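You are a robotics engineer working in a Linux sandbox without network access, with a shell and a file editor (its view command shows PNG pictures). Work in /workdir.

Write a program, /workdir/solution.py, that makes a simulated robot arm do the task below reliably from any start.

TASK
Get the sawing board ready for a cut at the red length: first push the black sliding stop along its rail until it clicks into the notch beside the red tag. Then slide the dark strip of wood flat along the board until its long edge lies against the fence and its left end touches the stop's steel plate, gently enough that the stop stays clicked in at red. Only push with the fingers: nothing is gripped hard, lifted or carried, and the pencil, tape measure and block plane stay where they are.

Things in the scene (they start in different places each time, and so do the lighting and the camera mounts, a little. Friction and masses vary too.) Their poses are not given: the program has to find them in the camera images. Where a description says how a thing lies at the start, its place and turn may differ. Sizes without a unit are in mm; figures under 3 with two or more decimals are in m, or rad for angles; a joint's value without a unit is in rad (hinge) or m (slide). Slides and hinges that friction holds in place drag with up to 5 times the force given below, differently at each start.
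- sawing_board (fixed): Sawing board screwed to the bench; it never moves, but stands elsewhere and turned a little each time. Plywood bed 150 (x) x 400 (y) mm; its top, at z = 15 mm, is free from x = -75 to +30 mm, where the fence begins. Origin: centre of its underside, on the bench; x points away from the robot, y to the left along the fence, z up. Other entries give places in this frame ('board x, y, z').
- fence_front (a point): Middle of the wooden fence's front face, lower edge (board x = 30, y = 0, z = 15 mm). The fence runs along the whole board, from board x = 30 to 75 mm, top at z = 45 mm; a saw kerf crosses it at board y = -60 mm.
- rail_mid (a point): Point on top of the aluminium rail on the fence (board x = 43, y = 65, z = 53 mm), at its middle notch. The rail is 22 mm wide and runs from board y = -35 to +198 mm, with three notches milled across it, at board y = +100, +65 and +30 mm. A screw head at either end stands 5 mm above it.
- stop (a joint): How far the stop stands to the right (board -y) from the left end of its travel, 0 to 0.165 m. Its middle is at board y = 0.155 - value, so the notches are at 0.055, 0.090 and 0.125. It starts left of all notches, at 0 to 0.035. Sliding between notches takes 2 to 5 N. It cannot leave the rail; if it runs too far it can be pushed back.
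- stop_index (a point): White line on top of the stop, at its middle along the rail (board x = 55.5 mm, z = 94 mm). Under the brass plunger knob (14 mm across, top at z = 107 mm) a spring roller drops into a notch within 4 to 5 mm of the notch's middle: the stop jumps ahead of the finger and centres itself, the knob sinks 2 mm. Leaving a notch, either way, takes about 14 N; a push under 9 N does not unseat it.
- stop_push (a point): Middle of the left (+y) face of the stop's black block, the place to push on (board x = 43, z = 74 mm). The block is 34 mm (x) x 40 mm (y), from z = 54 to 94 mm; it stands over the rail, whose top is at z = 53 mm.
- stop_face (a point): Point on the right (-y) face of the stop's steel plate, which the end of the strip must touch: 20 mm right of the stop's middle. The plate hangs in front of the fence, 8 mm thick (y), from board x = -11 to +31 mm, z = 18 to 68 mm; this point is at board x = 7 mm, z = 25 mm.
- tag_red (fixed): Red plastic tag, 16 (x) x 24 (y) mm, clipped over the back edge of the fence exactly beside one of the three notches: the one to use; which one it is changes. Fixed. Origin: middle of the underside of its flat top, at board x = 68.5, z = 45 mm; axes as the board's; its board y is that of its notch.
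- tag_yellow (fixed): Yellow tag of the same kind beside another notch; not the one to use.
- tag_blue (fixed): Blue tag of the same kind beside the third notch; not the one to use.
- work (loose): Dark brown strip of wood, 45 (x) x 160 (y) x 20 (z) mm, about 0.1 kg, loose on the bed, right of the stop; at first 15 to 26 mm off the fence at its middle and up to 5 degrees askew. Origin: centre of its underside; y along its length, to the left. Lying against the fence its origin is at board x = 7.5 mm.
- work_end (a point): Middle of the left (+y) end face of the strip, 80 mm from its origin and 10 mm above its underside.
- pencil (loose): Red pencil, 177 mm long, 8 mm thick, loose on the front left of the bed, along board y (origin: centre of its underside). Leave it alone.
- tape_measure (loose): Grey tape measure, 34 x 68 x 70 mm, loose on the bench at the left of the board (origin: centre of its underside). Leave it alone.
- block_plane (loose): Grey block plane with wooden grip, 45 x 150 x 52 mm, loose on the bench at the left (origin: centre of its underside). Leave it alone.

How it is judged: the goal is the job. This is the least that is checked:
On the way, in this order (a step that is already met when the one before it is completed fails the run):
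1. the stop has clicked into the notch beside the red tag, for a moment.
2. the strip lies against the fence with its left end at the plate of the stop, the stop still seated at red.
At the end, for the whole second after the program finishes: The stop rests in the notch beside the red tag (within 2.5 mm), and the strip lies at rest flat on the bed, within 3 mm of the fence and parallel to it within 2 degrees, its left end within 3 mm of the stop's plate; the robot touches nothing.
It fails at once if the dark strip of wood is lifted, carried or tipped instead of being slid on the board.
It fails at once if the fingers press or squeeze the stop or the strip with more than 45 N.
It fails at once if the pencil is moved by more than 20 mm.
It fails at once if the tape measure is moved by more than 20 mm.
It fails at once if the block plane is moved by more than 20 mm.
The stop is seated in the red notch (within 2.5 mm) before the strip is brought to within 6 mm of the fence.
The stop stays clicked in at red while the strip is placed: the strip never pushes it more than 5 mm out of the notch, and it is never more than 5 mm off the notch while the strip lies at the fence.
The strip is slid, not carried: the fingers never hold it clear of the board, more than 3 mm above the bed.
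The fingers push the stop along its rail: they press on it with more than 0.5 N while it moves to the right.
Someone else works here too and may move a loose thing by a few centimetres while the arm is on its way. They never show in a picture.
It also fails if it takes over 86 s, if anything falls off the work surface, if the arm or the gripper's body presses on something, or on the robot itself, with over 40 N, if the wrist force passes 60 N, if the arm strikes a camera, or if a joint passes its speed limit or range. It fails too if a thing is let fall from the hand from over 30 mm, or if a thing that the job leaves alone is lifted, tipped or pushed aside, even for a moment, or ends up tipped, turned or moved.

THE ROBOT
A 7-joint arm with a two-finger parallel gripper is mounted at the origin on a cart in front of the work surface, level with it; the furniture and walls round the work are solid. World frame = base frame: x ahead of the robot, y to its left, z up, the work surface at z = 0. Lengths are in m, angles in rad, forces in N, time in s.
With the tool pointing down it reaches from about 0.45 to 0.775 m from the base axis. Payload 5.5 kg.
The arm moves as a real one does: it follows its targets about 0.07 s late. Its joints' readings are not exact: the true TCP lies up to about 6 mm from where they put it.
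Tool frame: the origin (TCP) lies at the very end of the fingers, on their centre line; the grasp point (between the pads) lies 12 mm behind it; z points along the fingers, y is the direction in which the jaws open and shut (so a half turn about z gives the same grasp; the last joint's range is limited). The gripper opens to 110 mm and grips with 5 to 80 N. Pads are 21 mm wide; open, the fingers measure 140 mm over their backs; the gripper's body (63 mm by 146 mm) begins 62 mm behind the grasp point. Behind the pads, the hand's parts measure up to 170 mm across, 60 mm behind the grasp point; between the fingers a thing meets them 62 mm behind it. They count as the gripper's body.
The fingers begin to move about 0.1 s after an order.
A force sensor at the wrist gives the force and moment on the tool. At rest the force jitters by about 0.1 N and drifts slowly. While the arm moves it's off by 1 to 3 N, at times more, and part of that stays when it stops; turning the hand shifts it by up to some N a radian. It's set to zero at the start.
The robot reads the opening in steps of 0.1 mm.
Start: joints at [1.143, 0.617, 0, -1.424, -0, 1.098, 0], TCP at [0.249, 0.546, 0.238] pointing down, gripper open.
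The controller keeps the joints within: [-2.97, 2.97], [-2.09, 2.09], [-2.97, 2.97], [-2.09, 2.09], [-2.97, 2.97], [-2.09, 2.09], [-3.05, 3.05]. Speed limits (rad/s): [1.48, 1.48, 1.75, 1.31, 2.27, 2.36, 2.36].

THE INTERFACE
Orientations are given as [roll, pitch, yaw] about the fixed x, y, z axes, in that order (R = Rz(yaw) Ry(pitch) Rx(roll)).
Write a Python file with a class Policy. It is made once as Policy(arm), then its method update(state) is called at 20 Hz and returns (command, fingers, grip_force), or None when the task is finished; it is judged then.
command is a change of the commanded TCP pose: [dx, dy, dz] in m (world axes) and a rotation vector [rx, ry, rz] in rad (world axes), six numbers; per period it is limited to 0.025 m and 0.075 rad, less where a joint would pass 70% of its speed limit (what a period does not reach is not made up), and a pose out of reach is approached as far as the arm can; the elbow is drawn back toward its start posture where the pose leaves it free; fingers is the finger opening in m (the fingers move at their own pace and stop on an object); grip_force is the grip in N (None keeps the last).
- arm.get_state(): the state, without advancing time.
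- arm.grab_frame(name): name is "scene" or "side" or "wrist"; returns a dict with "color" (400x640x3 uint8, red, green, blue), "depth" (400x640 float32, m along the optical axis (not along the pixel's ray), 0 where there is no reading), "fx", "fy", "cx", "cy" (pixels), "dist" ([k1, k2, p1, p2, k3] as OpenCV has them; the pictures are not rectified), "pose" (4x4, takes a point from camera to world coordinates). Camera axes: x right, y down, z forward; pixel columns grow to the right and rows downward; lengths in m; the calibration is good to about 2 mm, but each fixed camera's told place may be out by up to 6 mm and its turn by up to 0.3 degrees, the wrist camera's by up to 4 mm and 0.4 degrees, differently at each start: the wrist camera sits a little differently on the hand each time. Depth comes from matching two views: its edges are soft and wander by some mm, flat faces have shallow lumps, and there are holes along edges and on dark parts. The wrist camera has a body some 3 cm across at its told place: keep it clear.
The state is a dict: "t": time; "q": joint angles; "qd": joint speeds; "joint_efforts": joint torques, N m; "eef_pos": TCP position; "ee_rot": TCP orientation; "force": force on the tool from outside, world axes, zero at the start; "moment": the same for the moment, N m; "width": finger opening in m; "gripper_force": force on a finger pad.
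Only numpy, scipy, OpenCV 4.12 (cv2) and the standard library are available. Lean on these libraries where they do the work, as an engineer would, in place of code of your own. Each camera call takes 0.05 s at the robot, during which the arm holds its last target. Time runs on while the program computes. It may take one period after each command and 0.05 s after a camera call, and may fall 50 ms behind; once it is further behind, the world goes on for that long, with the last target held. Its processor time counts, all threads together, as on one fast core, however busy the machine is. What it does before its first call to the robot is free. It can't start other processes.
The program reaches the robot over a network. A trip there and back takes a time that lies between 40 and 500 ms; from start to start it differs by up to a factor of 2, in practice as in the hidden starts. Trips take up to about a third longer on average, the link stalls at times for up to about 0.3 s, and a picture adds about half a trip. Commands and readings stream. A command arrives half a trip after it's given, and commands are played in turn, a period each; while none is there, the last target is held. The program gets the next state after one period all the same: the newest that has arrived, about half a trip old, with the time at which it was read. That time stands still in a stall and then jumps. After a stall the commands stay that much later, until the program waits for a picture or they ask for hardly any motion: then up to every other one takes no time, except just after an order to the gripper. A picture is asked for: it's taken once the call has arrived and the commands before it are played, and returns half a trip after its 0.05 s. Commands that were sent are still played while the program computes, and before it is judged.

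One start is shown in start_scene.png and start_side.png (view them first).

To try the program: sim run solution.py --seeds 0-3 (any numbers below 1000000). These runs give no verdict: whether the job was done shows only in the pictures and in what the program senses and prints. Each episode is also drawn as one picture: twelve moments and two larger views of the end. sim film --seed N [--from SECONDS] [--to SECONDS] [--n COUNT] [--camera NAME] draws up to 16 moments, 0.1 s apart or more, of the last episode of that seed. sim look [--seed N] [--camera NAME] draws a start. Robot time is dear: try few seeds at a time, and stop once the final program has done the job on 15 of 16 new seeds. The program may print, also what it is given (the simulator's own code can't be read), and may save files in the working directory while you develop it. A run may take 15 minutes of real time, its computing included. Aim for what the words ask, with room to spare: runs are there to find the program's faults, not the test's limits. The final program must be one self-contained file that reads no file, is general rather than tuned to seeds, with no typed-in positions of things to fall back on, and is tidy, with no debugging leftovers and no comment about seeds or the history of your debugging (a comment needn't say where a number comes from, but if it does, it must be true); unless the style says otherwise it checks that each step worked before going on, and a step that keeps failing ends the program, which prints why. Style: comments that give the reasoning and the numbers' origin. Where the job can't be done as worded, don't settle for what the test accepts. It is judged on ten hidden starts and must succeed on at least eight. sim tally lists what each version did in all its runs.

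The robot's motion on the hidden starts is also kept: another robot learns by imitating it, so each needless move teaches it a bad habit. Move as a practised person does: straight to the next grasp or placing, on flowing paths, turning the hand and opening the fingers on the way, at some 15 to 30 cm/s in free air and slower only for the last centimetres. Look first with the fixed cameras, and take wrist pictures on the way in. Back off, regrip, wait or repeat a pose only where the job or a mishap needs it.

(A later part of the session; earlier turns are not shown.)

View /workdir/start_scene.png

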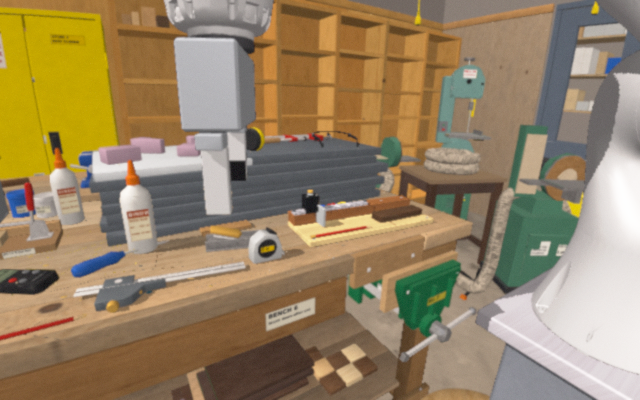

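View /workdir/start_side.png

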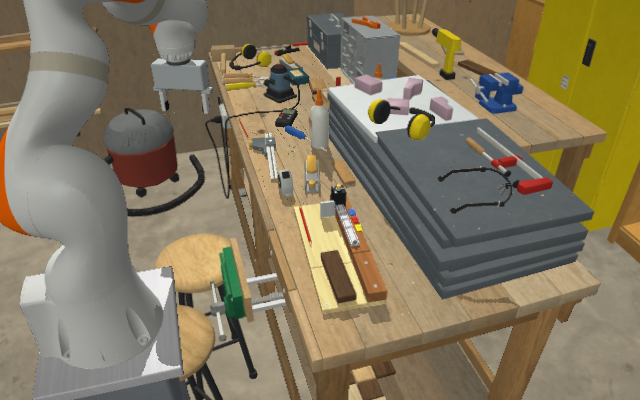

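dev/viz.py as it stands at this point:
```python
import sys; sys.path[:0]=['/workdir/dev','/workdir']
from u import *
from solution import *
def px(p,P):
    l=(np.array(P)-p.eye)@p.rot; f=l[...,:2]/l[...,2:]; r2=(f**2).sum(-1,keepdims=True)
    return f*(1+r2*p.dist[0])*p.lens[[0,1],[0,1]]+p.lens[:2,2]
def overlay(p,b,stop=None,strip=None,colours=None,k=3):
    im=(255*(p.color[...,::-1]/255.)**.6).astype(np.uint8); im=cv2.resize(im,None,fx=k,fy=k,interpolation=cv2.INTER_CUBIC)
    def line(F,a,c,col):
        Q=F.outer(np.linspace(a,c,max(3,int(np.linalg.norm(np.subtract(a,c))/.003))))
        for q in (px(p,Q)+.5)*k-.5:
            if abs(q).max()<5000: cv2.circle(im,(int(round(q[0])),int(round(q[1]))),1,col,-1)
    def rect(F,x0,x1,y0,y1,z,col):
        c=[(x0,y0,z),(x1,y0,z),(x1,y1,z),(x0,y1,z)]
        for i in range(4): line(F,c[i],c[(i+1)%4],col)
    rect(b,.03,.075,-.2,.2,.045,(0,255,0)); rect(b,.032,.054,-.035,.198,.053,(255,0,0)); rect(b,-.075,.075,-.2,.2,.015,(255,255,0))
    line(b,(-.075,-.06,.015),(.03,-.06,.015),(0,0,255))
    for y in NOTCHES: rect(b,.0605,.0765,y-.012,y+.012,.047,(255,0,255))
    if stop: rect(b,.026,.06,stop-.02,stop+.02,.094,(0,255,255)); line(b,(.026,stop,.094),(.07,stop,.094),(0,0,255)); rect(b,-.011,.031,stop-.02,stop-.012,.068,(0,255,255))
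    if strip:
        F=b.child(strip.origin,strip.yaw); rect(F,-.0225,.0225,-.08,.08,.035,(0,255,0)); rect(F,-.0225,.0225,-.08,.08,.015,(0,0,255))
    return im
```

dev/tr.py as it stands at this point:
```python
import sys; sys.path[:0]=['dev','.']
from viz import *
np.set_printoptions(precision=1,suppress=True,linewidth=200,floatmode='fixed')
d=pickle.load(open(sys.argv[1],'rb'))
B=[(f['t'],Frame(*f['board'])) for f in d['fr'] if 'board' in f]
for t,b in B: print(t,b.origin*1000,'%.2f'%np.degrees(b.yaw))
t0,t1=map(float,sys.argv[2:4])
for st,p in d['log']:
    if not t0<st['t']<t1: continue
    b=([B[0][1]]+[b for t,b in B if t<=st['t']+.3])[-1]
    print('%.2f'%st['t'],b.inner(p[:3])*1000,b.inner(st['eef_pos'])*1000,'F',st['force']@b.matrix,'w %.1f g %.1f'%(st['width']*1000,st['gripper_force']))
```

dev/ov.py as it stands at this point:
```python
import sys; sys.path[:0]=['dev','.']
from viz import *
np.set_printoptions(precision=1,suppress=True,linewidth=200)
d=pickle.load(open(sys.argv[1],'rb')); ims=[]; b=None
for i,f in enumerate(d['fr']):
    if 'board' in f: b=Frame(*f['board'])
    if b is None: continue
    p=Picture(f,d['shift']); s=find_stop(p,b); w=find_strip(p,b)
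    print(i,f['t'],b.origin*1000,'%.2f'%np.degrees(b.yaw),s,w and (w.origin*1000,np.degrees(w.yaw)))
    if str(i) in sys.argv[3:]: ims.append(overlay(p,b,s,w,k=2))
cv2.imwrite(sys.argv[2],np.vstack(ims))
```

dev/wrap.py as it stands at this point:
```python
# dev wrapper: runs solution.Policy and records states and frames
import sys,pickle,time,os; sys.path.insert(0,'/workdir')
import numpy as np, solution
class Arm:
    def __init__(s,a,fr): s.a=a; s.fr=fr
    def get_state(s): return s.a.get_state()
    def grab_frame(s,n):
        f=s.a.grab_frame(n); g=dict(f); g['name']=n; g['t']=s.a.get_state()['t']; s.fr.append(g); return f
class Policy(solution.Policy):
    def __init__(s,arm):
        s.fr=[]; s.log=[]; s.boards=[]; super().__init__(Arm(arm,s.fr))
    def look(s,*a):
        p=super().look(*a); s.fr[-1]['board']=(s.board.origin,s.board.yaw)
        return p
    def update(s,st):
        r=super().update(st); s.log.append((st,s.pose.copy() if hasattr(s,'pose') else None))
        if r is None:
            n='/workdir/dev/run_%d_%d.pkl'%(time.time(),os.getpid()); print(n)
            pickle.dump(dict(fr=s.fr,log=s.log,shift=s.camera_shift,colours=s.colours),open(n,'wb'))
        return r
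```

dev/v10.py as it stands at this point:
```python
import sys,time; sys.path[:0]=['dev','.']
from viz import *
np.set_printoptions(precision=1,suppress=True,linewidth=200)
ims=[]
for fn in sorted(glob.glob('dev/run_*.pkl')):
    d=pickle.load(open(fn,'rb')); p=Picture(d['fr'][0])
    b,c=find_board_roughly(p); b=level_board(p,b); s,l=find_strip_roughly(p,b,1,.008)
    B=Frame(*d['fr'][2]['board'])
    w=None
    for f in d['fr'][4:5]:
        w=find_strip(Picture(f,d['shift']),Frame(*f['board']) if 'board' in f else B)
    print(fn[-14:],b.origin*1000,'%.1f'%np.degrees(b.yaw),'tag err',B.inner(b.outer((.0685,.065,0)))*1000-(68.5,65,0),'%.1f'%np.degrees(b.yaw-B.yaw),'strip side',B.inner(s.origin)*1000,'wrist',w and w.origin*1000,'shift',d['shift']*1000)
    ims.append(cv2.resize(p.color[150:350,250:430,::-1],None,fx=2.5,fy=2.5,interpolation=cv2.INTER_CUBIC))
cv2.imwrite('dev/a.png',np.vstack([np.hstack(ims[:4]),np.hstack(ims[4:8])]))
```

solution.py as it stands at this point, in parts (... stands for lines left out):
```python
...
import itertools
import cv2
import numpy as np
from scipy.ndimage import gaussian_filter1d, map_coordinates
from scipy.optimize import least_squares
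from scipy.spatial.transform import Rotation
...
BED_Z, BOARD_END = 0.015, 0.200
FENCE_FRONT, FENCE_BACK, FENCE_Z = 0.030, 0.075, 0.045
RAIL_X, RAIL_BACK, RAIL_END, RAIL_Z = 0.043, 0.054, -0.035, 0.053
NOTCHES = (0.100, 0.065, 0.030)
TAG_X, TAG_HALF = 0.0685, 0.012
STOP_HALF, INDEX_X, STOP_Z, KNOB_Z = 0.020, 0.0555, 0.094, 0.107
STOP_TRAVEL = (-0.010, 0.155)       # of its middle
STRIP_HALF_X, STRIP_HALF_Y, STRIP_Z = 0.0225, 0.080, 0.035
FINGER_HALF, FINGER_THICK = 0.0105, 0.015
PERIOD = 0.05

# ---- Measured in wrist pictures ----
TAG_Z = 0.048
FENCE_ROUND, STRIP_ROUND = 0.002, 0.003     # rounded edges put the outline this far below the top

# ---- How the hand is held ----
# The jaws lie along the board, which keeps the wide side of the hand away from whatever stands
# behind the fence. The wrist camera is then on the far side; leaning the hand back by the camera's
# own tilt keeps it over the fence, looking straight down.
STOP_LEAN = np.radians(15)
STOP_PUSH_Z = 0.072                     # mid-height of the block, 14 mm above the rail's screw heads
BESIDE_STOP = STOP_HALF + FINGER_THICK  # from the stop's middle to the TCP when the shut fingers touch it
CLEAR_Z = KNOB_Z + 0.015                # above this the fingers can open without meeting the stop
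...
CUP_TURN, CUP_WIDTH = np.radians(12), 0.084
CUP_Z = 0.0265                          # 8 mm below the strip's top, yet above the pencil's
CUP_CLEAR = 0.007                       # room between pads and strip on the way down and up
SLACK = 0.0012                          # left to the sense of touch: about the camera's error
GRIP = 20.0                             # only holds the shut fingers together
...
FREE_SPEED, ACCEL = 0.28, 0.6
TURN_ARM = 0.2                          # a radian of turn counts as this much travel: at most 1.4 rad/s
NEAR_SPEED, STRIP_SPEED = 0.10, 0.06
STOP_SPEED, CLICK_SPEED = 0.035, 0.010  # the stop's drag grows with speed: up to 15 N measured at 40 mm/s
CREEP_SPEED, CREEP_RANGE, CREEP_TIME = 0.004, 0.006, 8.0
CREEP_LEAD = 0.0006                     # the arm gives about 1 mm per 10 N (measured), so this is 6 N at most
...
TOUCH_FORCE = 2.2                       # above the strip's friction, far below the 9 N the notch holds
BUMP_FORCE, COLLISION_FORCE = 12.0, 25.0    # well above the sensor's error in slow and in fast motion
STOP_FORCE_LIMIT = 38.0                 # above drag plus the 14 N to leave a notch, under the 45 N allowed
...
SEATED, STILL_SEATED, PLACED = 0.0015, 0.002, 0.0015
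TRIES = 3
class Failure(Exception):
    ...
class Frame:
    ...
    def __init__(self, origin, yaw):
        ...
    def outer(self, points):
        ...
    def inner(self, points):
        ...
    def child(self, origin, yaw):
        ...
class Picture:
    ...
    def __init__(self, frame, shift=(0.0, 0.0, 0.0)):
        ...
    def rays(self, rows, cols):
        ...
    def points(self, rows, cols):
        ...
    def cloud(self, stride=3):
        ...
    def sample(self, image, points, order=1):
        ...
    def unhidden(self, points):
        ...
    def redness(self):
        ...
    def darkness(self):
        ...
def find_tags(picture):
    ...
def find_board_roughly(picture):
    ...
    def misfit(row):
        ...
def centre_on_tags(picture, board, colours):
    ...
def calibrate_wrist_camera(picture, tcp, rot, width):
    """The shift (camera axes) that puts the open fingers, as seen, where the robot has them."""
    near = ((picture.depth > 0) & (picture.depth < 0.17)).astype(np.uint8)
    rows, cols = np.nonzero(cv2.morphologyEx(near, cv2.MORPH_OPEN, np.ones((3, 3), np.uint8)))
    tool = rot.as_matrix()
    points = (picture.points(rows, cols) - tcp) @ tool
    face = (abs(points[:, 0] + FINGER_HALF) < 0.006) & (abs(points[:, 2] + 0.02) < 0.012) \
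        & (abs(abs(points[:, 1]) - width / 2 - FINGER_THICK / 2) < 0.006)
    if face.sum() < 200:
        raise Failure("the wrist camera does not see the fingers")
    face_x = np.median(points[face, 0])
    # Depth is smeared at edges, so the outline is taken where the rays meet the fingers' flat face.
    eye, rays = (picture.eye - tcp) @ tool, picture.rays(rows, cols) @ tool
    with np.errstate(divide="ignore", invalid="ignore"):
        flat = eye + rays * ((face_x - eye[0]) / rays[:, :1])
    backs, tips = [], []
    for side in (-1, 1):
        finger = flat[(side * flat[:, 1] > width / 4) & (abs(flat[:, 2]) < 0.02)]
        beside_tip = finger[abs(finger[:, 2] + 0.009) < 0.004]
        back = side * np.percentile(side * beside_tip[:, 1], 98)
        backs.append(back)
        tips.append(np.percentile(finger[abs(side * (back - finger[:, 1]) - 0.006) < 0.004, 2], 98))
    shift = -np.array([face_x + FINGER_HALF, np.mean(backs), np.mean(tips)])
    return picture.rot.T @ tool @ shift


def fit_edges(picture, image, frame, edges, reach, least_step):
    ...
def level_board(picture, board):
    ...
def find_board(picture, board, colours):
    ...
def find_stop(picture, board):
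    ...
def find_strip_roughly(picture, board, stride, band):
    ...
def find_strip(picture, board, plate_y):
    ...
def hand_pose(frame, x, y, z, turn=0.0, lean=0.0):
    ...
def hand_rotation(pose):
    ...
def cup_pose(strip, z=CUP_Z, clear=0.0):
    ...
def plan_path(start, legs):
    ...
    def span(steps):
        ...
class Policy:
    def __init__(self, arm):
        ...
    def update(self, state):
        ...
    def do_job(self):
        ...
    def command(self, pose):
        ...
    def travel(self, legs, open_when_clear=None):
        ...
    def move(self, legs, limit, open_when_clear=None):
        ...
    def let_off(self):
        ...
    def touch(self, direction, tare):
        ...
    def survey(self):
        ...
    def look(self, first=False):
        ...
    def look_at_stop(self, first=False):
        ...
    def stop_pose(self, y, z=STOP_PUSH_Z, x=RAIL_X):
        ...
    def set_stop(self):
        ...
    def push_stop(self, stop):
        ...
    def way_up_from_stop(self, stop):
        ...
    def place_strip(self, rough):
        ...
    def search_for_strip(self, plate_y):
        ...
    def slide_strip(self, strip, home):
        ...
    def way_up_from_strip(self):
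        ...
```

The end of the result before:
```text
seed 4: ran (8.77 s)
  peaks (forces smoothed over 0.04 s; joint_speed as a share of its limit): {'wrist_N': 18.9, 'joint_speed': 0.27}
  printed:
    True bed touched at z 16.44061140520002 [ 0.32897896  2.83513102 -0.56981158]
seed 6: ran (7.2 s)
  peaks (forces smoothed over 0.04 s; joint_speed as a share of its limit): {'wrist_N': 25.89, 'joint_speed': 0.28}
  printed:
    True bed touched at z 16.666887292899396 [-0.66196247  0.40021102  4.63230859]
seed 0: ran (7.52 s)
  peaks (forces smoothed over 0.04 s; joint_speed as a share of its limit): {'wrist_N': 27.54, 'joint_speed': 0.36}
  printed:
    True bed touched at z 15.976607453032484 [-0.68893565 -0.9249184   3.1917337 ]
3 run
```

```bash
cd /workdir; python3 - <<'E'
s=open('solution.py').read()
s=s.replace("np.mean(backs), np.mean(tips)])","np.mean(backs), np.mean(tips) + TIP_UNSEEN])")
s=s.replace("# ---- Measured in wrist pictures ----","# ---- Measured with the robot ----")
s=s.replace("put the outline this far below the top\n","put the outline this far below the top\nTIP_UNSEEN = 0.0014                         # the fingers touch the bed this much sooner than their outline in depth says\n")
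open('solution.py','w').write(s)
E
mkdir -p dev/old; mv dev/run_*.pkl dev/old/
sed -i 's/def look(s,\*a):/def look(s,*a,**k):/; s/super().look(\*a)/super().look(*a,**k)/' dev/wrap.py
python3 - <<'E'
s=open('/workdir/dev/wrap.py').read()
s=s.replace("    def update(s,st):","""    def touch(s,d,tare):
        p=s.pose.copy(); t=s.state['t']; r=yield from super().touch(d,tare)
        print('touch',r,'%.2f mm %.1f s'%((s.pose-p)[:3]@d*1000,s.state['t']-t)); return r
    def update(s,st):""")
open('/workdir/dev/wrap.py','w').write(s)
E
cat > dev/sum.py <<'E'
import sys,time; sys.path[:0]=['dev','.']
from viz import *
np.set_printoptions(precision=1,suppress=True,linewidth=250)
for fn in sorted(glob.glob('dev/run_*.pkl')):
    d=pickle.load(open(fn,'rb')); fr=[f for f in d['fr'] if 'board' in f]; B=Frame(*fr[-1]['board']); red=NOTCHES[d['colours'].index('red')]
    F=np.array([s['force']@B.matrix for s,_ in d['log']]); t=np.array([s['t'] for s,_ in d['log']]); P=B.inner([s['eef_pos'] for s,_ in d['log']])
    low=P[:,2]<.04; push=(abs(P[:,2]-.072)<.003)&(P[:,0]>.035); free=~low&~push&(P[:,2]>.085)
    s0,_=find_strip_roughly(Picture(d['fr'][0]),level_board(Picture(d['fr'][0]),find_board_roughly(Picture(d['fr'][0]))[0]),2,.008)
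    b0=find_board_roughly(Picture(d['fr'][0]))[0]
    ws=[find_strip(Picture(f,d['shift']),Frame(*f['board']),red-.02) for f in fr[2:]]
    st=[find_stop(Picture(f,d['shift']),Frame(*f['board'])) for f in fr]
    print(fn[-8:-4],'red',red,'B',B.origin[:2]*1000,'%.0f'%np.degrees(B.yaw),'pics',len(d['fr']),'stopF %.0f'%np.linalg.norm(F[push],axis=1).max(),'stripF',abs(F[low]).max(0) if low.any() else 0,'free %.1f'%np.linalg.norm(F[free],axis=1).max(),
      'stop',[x and round((x-red)*1000,1).item() for x in st],'side',b0.inner(s0.origin)[:2]*1000,'strip',[w and (*(w.origin[:2]*1000).round(1).tolist(),round(float(np.degrees(w.yaw)),1)) for w in ws])
E
sim run dev/wrap.py --seeds 4,7,8,9,10,11 | grep -v drawn; python3 dev/sum.py
```

```text
seed 4: ran (15.64 s, 0.06 s of it while the program computed)
  peaks (forces smoothed over 0.04 s; joint_speed as a share of its limit): {'wrist_N': 14.68, 'joint_speed': 0.37}
  printed:
    touch True 2.85 mm 1.4 s
    touch True 1.82 mm 1.0 s
    Done: stop +0.6 mm from the red notch; strip 0.1 mm from the fence and -0.4 mm from the plate.
    /workdir/dev/run_1799218957_1728.pkl
seed 7: ran (15.83 s)
  peaks (forces smoothed over 0.04 s; joint_speed as a share of its limit): {'wrist_N': 22.12, 'joint_speed': 0.41}
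  printed:
    touch True 1.59 mm 1.5 s
    touch True 1.37 mm 0.9 s
    Done: stop +0.2 mm from the red notch; strip -0.3 mm from the fence and -0.5 mm from the plate.
    /workdir/dev/run_1799218957_1729.pkl
seed 8: ran (17.46 s, 0.06 s of it while the program computed)
  peaks (forces smoothed over 0.04 s; joint_speed as a share of its limit): {'wrist_N': 26.0, 'joint_speed': 0.38}
  printed:
    touch True 1.53 mm 1.3 s
    touch True 3.44 mm 2.2 s
    Done: stop +0.9 mm from the red notch; strip 0.2 mm from the fence and 0.0 mm from the plate.
    /workdir/dev/run_1799218960_1730.pkl
seed 9: ran (15.49 s, 0.06 s of it while the program computed)
  peaks (forces smoothed over 0.04 s; joint_speed as a share of its limit): {'wrist_N': 14.61, 'joint_speed': 0.45}
  printed:
    touch True 1.59 mm 1.0 s
    touch True 2.58 mm 1.5 s
    Done: stop +0.5 mm from the red notch; strip -0.2 mm from the fence and -0.4 mm from the plate.
    /workdir/dev/run_1799218959_1733.pkl
seed 10: ran (17.11 s, 0.05 s of it while the program computed)
  peaks (forces smoothed over 0.04 s; joint_speed as a share of its limit): {'wrist_N': 25.1, 'joint_speed': 0.39}
  printed:
    touch True 1.68 mm 1.2 s
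    touch True 2.23 mm 1.3 s
    Done: stop +0.6 mm from the red notch; strip -0.1 mm from the fence and -0.6 mm from the plate.
    /workdir/dev/run_1799218972_1760.pkl
seed 11: ran (17.61 s, 0.05 s of it while the program computed)
  peaks (forces smoothed over 0.04 s; joint_speed as a share of its limit): {'wrist_N': 26.45, 'joint_speed': 0.42}
  printed:
    touch True 1.54 mm 1.0 s
    touch True 3.28 mm 1.9 s
    Done: stop +1.0 mm from the red notch; strip 0.4 mm from the fence and 0.2 mm from the plate.
    /workdir/dev/run_1799218973_1763.pkl
6 run
1728 red 0.1 B [611.9  64. ] -4 pics 6 stopF 16 stripF [4.7 3.7 3.2] free 5.3 stop [22.7, 1.4, None, 0.6] side [ -24.9 -102.5] strip [(-25.4, -100.7, 4.6), (7.5, 0.4, -0.1)]
1729 red 0.03 B [539.9  56.2] -2 pics 6 stopF 24 stripF [5.1 5.1 3.4] free 8.1 stop [103.8, 0.4, None, 0.2] side [ -8.9 -52.1] strip [(-8.7, -69.4, 0.0), (7.9, -69.5, -0.0)]
1733 red 0.1 B [537.5  69.6] 4 pics 6 stopF 15 stripF [5.6 4.9 3.3] free 4.1 stop [31.1, 0.9, None, 0.5] side [ -26.  -100.9] strip [(-23.6, -95.1, 3.0), (7.8, 0.4, -0.1)]
1730 red 0.065 B [601.2  85.1] 4 pics 6 stopF 28 stripF [5.  4.  2.6] free 6.7 stop [69.3, 1.0, None, 0.9] side [ -15.4 -102.4] strip [(-12.0, -97.2, -3.8), (7.5, -35.0, -0.1)]
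1760 red 0.065 B [588.3  -1.2] -3 pics 6 stopF 27 stripF [4.9 4.4 3.3] free 8.3 stop [85.4, 1.1, None, 0.6] side [ -30.2 -107.6] strip [(-30.5, -104.9, -1.8), (7.6, -34.4, -0.0)]
1763 red 0.03 B [553.9  20.3] -5 pics 6 stopF 28 stripF [5.2 4.7 3.5] free 3.2 stop [97.0, 0.8, None, 1.0] side [ -40.4 -114.1] strip [(-40.7, -107.9, 0.4), (7.4, -70.2, -0.2)]
```

View /workdir/pics/film_23_11.png

```bash
cd /workdir; ls pics; python3 dev/tr.py dev/run_1799218973_1763.pkl 10.8 15.6; python3 dev/ov.py dev/run_1799218973_1763.pkl dev/a.png 4 5; sim film --seed 4 --from 3 --to 14 --n 12 --camera side
```

View /workdir/dev/a.png

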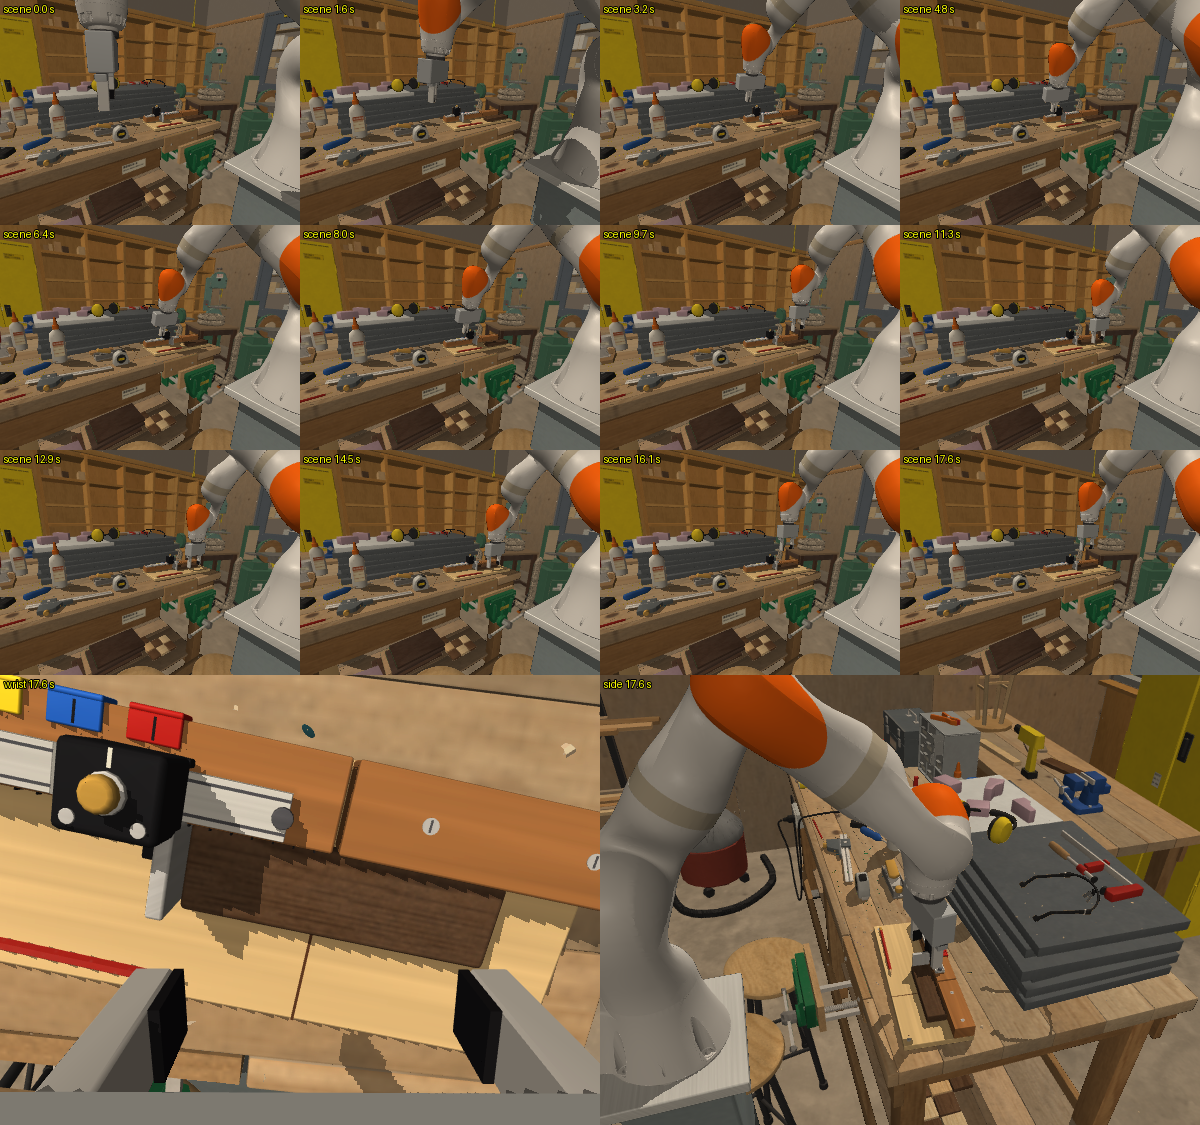

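```text
film_14_2.png
film_14_3.png
film_14_4.png
film_14_5.png
film_14_6.png
film_14_7.png
film_17_0.png
film_17_4.png
film_17_6.png
film_23_10.png
film_23_11.png
film_23_4.png
film_23_7.png
film_23_8.png
film_23_9.png
film_6_0.png
film_6_1.png
film_8_0.png
film_8_1.png
look_1.png
3.1167 [555.6  20.8   3.7] -4.72
7.5333 [554.7  21.0   3.1] -4.76
9.525 [553.2  19.6   2.7] -4.69
16.2 [553.9  20.3   2.7] -4.71
10.88 [ -41.1 -138.0   26.5] [ -54.2 -144.2   26.5] F [-0.9 -0.1  0.2] w 84.1 g 0.1
10.92 [ -38.4 -136.8   26.5] [ -52.0 -143.2   26.5] F [-0.8 -0.4 -0.3] w 84.1 g 0.1
10.96 [ -35.7 -135.5   26.5] [ -49.7 -142.1   26.5] F [-0.0  0.0  0.3] w 84.1 g 0.1
11.03 [ -33.0 -134.2   26.5] [ -46.1 -140.4   26.5] F [-0.3 -0.1  0.1] w 84.1 g 0.1
11.07 [ -30.3 -132.9   26.5] [ -43.4 -139.1   26.5] F [-0.7 -0.7  0.8] w 84.1 g 0.1
11.12 [ -27.7 -131.5   26.5] [ -40.7 -137.8   26.5] F [-0.8 -0.4 -0.1] w 84.1 g 0.1
11.17 [ -25.1 -129.8   26.5] [ -38.4 -136.8   26.5] F [-0.9  0.5  0.5] w 84.1 g 0.2
11.22 [ -22.8 -128.0   26.5] [ -35.7 -135.5   26.5] F [-0.5 -0.5  0.7] w 84.1 g 0.2
11.28 [ -20.7 -125.8   26.5] [ -32.5 -134.0   26.5] F [-0.1 -0.6  0.3] w 84.1 g 0.2
11.32 [ -19.1 -123.3   26.5] [ -30.3 -132.9   26.5] F [-0.4 -0.5  0.6] w 84.1 g 0.2
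11.37 [ -18.1 -120.5   26.5] [ -27.7 -131.4   26.5] F [-0.6 -0.4  0.6] w 84.1 g 0.2
11.43 [ -17.8 -117.6   26.5] [ -24.8 -129.5   26.5] F [-1.5 -1.0  0.3] w 84.1 g 0.2
11.47 [ -17.7 -114.8   26.5] [ -22.5 -127.6   26.5] F [-0.8 -0.5  0.4] w 84.1 g 0.6
11.53 [ -17.7 -112.9   26.5] [ -20.5 -125.4   26.5] F [-0.7 -0.7 -0.2] w 84.1 g 0.1
11.56 [ -17.7 -112.3   26.5] [ -19.5 -123.7   26.5] F [-0.6 -1.1 -0.0] w 84.1 g 0.2
11.59 [ -17.7 -112.3   26.5] [ -18.7 -121.9   26.5] F [-0.5 -0.8 -0.4] w 84.1 g 0.4
11.68 [ -17.5 -112.3   26.5] [ -17.8 -117.1   26.5] F [ 0.5 -0.5 -0.5] w 84.1 g 0.2
11.72 [ -17.3 -112.3   26.5] [ -17.7 -114.6   26.5] F [0.2 0.3 0.1] w 84.1 g 0.1
11.77 [ -17.1 -112.3   26.5] [ -17.7 -113.2   26.5] F [0.2 0.9 0.2] w 84.1 g 0.1
11.82 [ -17.1 -112.3   26.5] [ -17.7 -112.4   26.5] F [0.0 0.1 0.3] w 84.1 g 0.1
11.87 [ -17.1 -112.3   26.5] [ -17.7 -112.2   26.5] F [-0.7 -0.2  0.4] w 84.1 g 0.2
11.92 [ -17.0 -112.3   26.5] [ -17.6 -112.3   26.5] F [-0.5 -0.2  0.3] w 84.1 g 0.2
11.97 [ -16.8 -112.3   26.5] [ -17.4 -112.3   26.5] F [-0.6 -0.1  0.4] w 84.1 g 0.2
12.03 [ -16.6 -112.3   26.5] [ -17.2 -112.3   26.5] F [-0.3 -0.1  0.5] w 84.1 g 0.2
12.07 [ -16.6 -112.3   26.5] [ -17.2 -112.3   26.5] F [-0.5 -0.1  0.3] w 84.1 g 0.2
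12.11 [ -16.5 -112.3   26.5] [ -17.1 -112.3   26.5] F [-0.5 -0.2  0.5] w 84.1 g 0.2
12.16 [ -16.4 -112.3   26.5] [ -17.0 -112.3   26.5] F [-0.5 -0.1  0.6] w 84.1 g 0.2
12.22 [ -16.2 -112.3   26.5] [ -16.8 -112.3   26.5] F [-0.5 -0.2  0.4] w 84.1 g 0.2
12.26 [ -16.1 -112.3   26.5] [ -16.7 -112.3   26.5] F [-0.3 -0.3  0.4] w 84.1 g 0.2
12.31 [ -16.0 -112.3   26.5] [ -16.6 -112.3   26.5] F [-0.4 -0.4  0.4] w 84.1 g 0.2
12.38 [ -15.9 -112.3   26.5] [ -16.5 -112.3   26.5] F [-0.5 -0.2  0.3] w 84.1 g 0.2
12.43 [ -15.8 -112.3   26.5] [ -16.4 -112.3   26.5] F [-0.5 -0.3  0.4] w 84.1 g 0.2
12.46 [ -15.7 -112.3   26.5] [ -16.3 -112.3   26.5] F [-0.5 -0.1  0.4] w 84.1 g 0.2
12.49 [ -15.6 -112.3   26.5] [ -16.2 -112.3   26.5] F [-0.4 -0.3  0.4] w 84.1 g 0.2
12.57 [ -15.5 -112.3   26.5] [ -16.1 -112.3   26.5] F [-1.4 -0.2  0.7] w 84.1 g 0.6
12.62 [ -15.4 -112.3   26.5] [ -16.0 -112.3   26.5] F [-2.2 -0.4  1.1] w 84.1 g 0.9
12.67 [ -16.2 -112.3   26.5] [ -16.0 -112.3   26.5] F [-3.1 -0.4  1.4] w 84.1 g 1.4
12.72 [ -16.2 -112.1   26.5] [ -16.0 -112.3   26.5] F [-3.9 -0.4  2.2] w 84.1 g 1.9
12.78 [ -16.2 -111.9   26.5] [ -15.9 -112.3   26.4] F [-5.0 -0.5  2.9] w 84.1 g 2.4
12.82 [ -16.2 -111.7   26.5] [ -15.9 -112.3   26.4] F [-5.2 -0.5  3.5] w 84.1 g 2.7
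12.88 [ -16.2 -111.7   26.5] [ -16.0 -112.3   26.4] F [-1.6 -0.2  1.5] w 84.1 g 0.8
12.91 [ -16.2 -111.7   26.5] [ -16.1 -112.3   26.5] F [-0.8 -0.4  0.3] w 84.1 g 0.1
12.97 [ -16.2 -111.5   26.5] [ -16.2 -112.1   26.5] F [-0.2  0.0  0.1] w 84.1 g 0.0
13.03 [ -16.2 -111.3   26.5] [ -16.2 -111.9   26.5] F [-0.1 -0.2  0.1] w 84.1 g 0.1
13.07 [ -16.2 -111.2   26.5] [ -16.2 -111.8   26.5] F [-0.3 -0.1  0.1] w 84.1 g 0.1
13.11 [ -16.2 -111.1   26.5] [ -16.2 -111.7   26.5] F [-0.2 -0.2  0.2] w 84.1 g 0.1
13.11 [ -16.2 -111.1   26.5] [ -16.2 -111.7   26.5] F [-0.2 -0.2  0.2] w 84.1 g 0.1
13.22 [ -16.2 -110.9   26.5] [ -16.2 -111.5   26.5] F [-0.2 -0.2  0.2] w 84.1 g 0.1
13.27 [ -16.2 -110.7   26.5] [ -16.2 -111.3   26.5] F [-0.3 -0.1  0.2] w 84.1 g 0.1
13.32 [ -16.2 -110.7   26.5] [ -16.2 -111.3   26.5] F [-0.2 -0.2  0.1] w 84.1 g 0.1
13.34 [ -16.2 -110.7   26.5] [ -16.2 -111.3   26.5] F [-0.2 -0.2 -0.1] w 84.1 g 0.1
13.42 [ -16.2 -110.5   26.5] [ -16.2 -111.1   26.5] F [-0.1 -0.3 -0.0] w 84.1 g 0.1
13.47 [ -16.2 -110.4   26.5] [ -16.2 -111.0   26.5] F [-0.3 -0.3 -0.0] w 84.1 g 0.1
13.53 [ -16.2 -110.2   26.5] [ -16.2 -110.8   26.5] F [-0.3 -0.3  0.3] w 84.1 g 0.1
13.57 [ -16.2 -110.1   26.5] [ -16.2 -110.7   26.5] F [-0.3 -0.2  0.1] w 84.1 g 0.1
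13.61 [ -16.2 -110.1   26.5] [ -16.2 -110.7   26.5] F [-0.4 -0.3  0.0] w 84.1 g 0.1
13.66 [ -16.2 -110.0   26.5] [ -16.2 -110.6   26.5] F [-0.2 -0.5  0.2] w 84.1 g 0.1
13.72 [ -16.2 -109.8   26.5] [ -16.2 -110.4   26.5] F [-0.3 -0.3  0.1] w 84.1 g 0.1
13.76 [ -16.2 -109.7   26.5] [ -16.2 -110.3   26.5] F [-0.3 -0.2  0.2] w 84.1 g 0.1
13.79 [ -16.2 -109.6   26.5] [ -16.2 -110.2   26.5] F [-0.4 -0.1  0.1] w 84.1 g 0.1
13.86 [ -16.2 -109.5   26.5] [ -16.2 -110.1   26.5] F [-0.2 -0.2 -0.1] w 84.1 g 0.1
13.92 [ -16.2 -109.4   26.5] [ -16.2 -110.0   26.5] F [-0.2 -0.3 -0.1] w 84.1 g 0.1
13.96 [ -16.2 -109.3   26.5] [ -16.2 -109.9   26.5] F [-0.1 -0.1 -0.2] w 84.1 g 0.1
14.03 [ -16.2 -109.1   26.5] [ -16.2 -109.7   26.5] F [-0.2 -0.1  0.0] w 84.1 g 0.1
14.06 [ -16.2 -109.1   26.5] [ -16.2 -109.7   26.5] F [-0.4 -0.2  0.1] w 84.1 g 0.1
14.12 [ -16.2 -109.0   26.5] [ -16.2 -109.6   26.5] F [-0.3 -0.2 -0.0] w 84.1 g 0.1
14.18 [ -16.2 -108.9   26.5] [ -16.2 -109.5   26.5] F [-0.3 -0.4 -0.0] w 84.1 g 0.1
14.22 [ -16.2 -108.7   26.5] [ -16.2 -109.3   26.5] F [-0.2 -0.2  0.0] w 84.1 g 0.1
14.27 [ -16.2 -108.6   26.5] [ -16.2 -109.2   26.5] F [-0.2 -0.1  0.0] w 84.1 g 0.1
14.32 [ -16.2 -108.5   26.5] [ -16.2 -109.1   26.5] F [-0.2 -0.3 -0.0] w 84.1 g 0.1
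14.38 [ -16.2 -108.4   26.5] [ -16.2 -109.0   26.5] F [-0.3 -0.7 -0.1] w 84.1 g 0.4
14.43 [ -16.2 -108.3   26.5] [ -16.2 -108.9   26.5] F [-0.3 -1.3 -0.0] w 84.1 g 0.7
14.47 [ -16.2 -108.3   26.5] [ -16.2 -108.9   26.5] F [-0.4 -2.0 -0.1] w 84.1 g 1.0
14.52 [ -16.2 -109.0   26.5] [ -16.2 -108.8   26.5] F [-0.2 -2.8 -0.2] w 84.1 g 1.4
14.57 [ -16.5 -109.3   26.5] [ -16.2 -108.8   26.5] F [-0.2 -3.7 -0.1] w 84.1 g 1.8
14.62 [ -17.5 -110.3   26.5] [ -16.2 -108.7   26.5] F [-0.2 -4.3 -0.3] w 84.1 g 2.2
14.66 [ -19.4 -112.2   26.5] [ -16.2 -108.7   26.5] F [-0.3 -4.7 -0.3] w 84.1 g 2.3
14.72 [ -21.3 -114.1   26.8] [ -16.2 -108.8   26.5] F [-0.4 -3.2 -0.2] w 84.1 g 1.8
14.76 [ -22.6 -115.4   28.0] [ -16.2 -109.0   26.5] F [-0.2 -1.2 -0.0] w 84.1 g 0.7
14.80 [ -23.1 -116.0   30.5] [ -16.3 -109.2   26.5] F [0.4 0.2 0.1] w 84.1 g 0.1
14.88 [ -23.2 -116.0   34.5] [ -17.5 -110.3   26.5] F [0.3 1.5 0.3] w 84.1 g 0.0
14.93 [ -23.2 -116.0   40.0] [ -19.1 -111.8   26.5] F [0.6 0.6 0.5] w 84.1 g 0.0
14.96 [ -23.2 -116.0   46.9] [ -20.3 -113.1   26.7] F [ 0.2  0.2 -0.1] w 84.1 g 0.0
15.02 [ -22.9 -115.3   55.3] [ -22.2 -114.9   27.8] F [-0.7 -0.7 -0.9] w 84.1 g 0.0
15.07 [ -22.2 -113.5   64.2] [ -23.0 -115.8   29.8] F [-1.1 -0.3 -1.5] w 84.1 g 0.0
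15.11 [ -21.0 -110.4   72.6] [ -23.2 -116.0   32.7] F [-0.3 -0.3 -1.7] w 84.1 g 0.0
15.11 [ -19.3 -105.9   80.5] [ -23.2 -116.0   32.7] F [-0.3 -0.3 -1.7] w 84.1 g 0.0
15.11 [ -17.1 -100.0   87.9] [ -23.2 -116.0   32.7] F [-0.3 -0.3 -1.7] w 84.1 g 0.0
15.11 [-14.4 -92.8  95.6] [ -23.2 -116.0   32.7] F [-0.3 -0.3 -1.7] w 84.1 g 0.0
15.32 [-11.4 -85.1 103.7] [ -22.6 -115.4   54.9] F [0.3 0.1 2.4] w 84.1 g 0.0
15.38 [ -8.7 -77.8 111.3] [ -22.7 -115.2   55.9] F [-1.0 -0.8 -6.0] w 84.1 g 0.0
15.42 [ -6.3 -71.6 117.8] [ -22.9 -114.5   59.4] F [-2.1 -1.3 -4.7] w 84.1 g 0.0
15.45 [ -4.3 -66.3 123.2] [ -22.4 -113.2   64.2] F [-0.6 -2.6 -2.1] w 84.1 g 0.0
15.53 [ -2.7 -62.1 127.6] [ -20.2 -108.1   76.4] F [-0.7 -0.7 -0.0] w 84.1 g 0.0
15.55 [ -1.5 -58.9 131.0] [ -19.2 -105.7   80.3] F [-0.1 -0.8 -0.6] w 84.1 g 0.0
picture: /workdir/pics/part_0_4.png
Traceback (most recent call last):
  File "/workdir/dev/ov.py", line 8, in <module>
    p=Picture(f,d['shift']); s=find_stop(p,b); w=find_strip(p,b)
                                                 ~~~~~~~~~~^^^^^
TypeError: find_strip() missing 1 required positional argument: 'plate_y'
```

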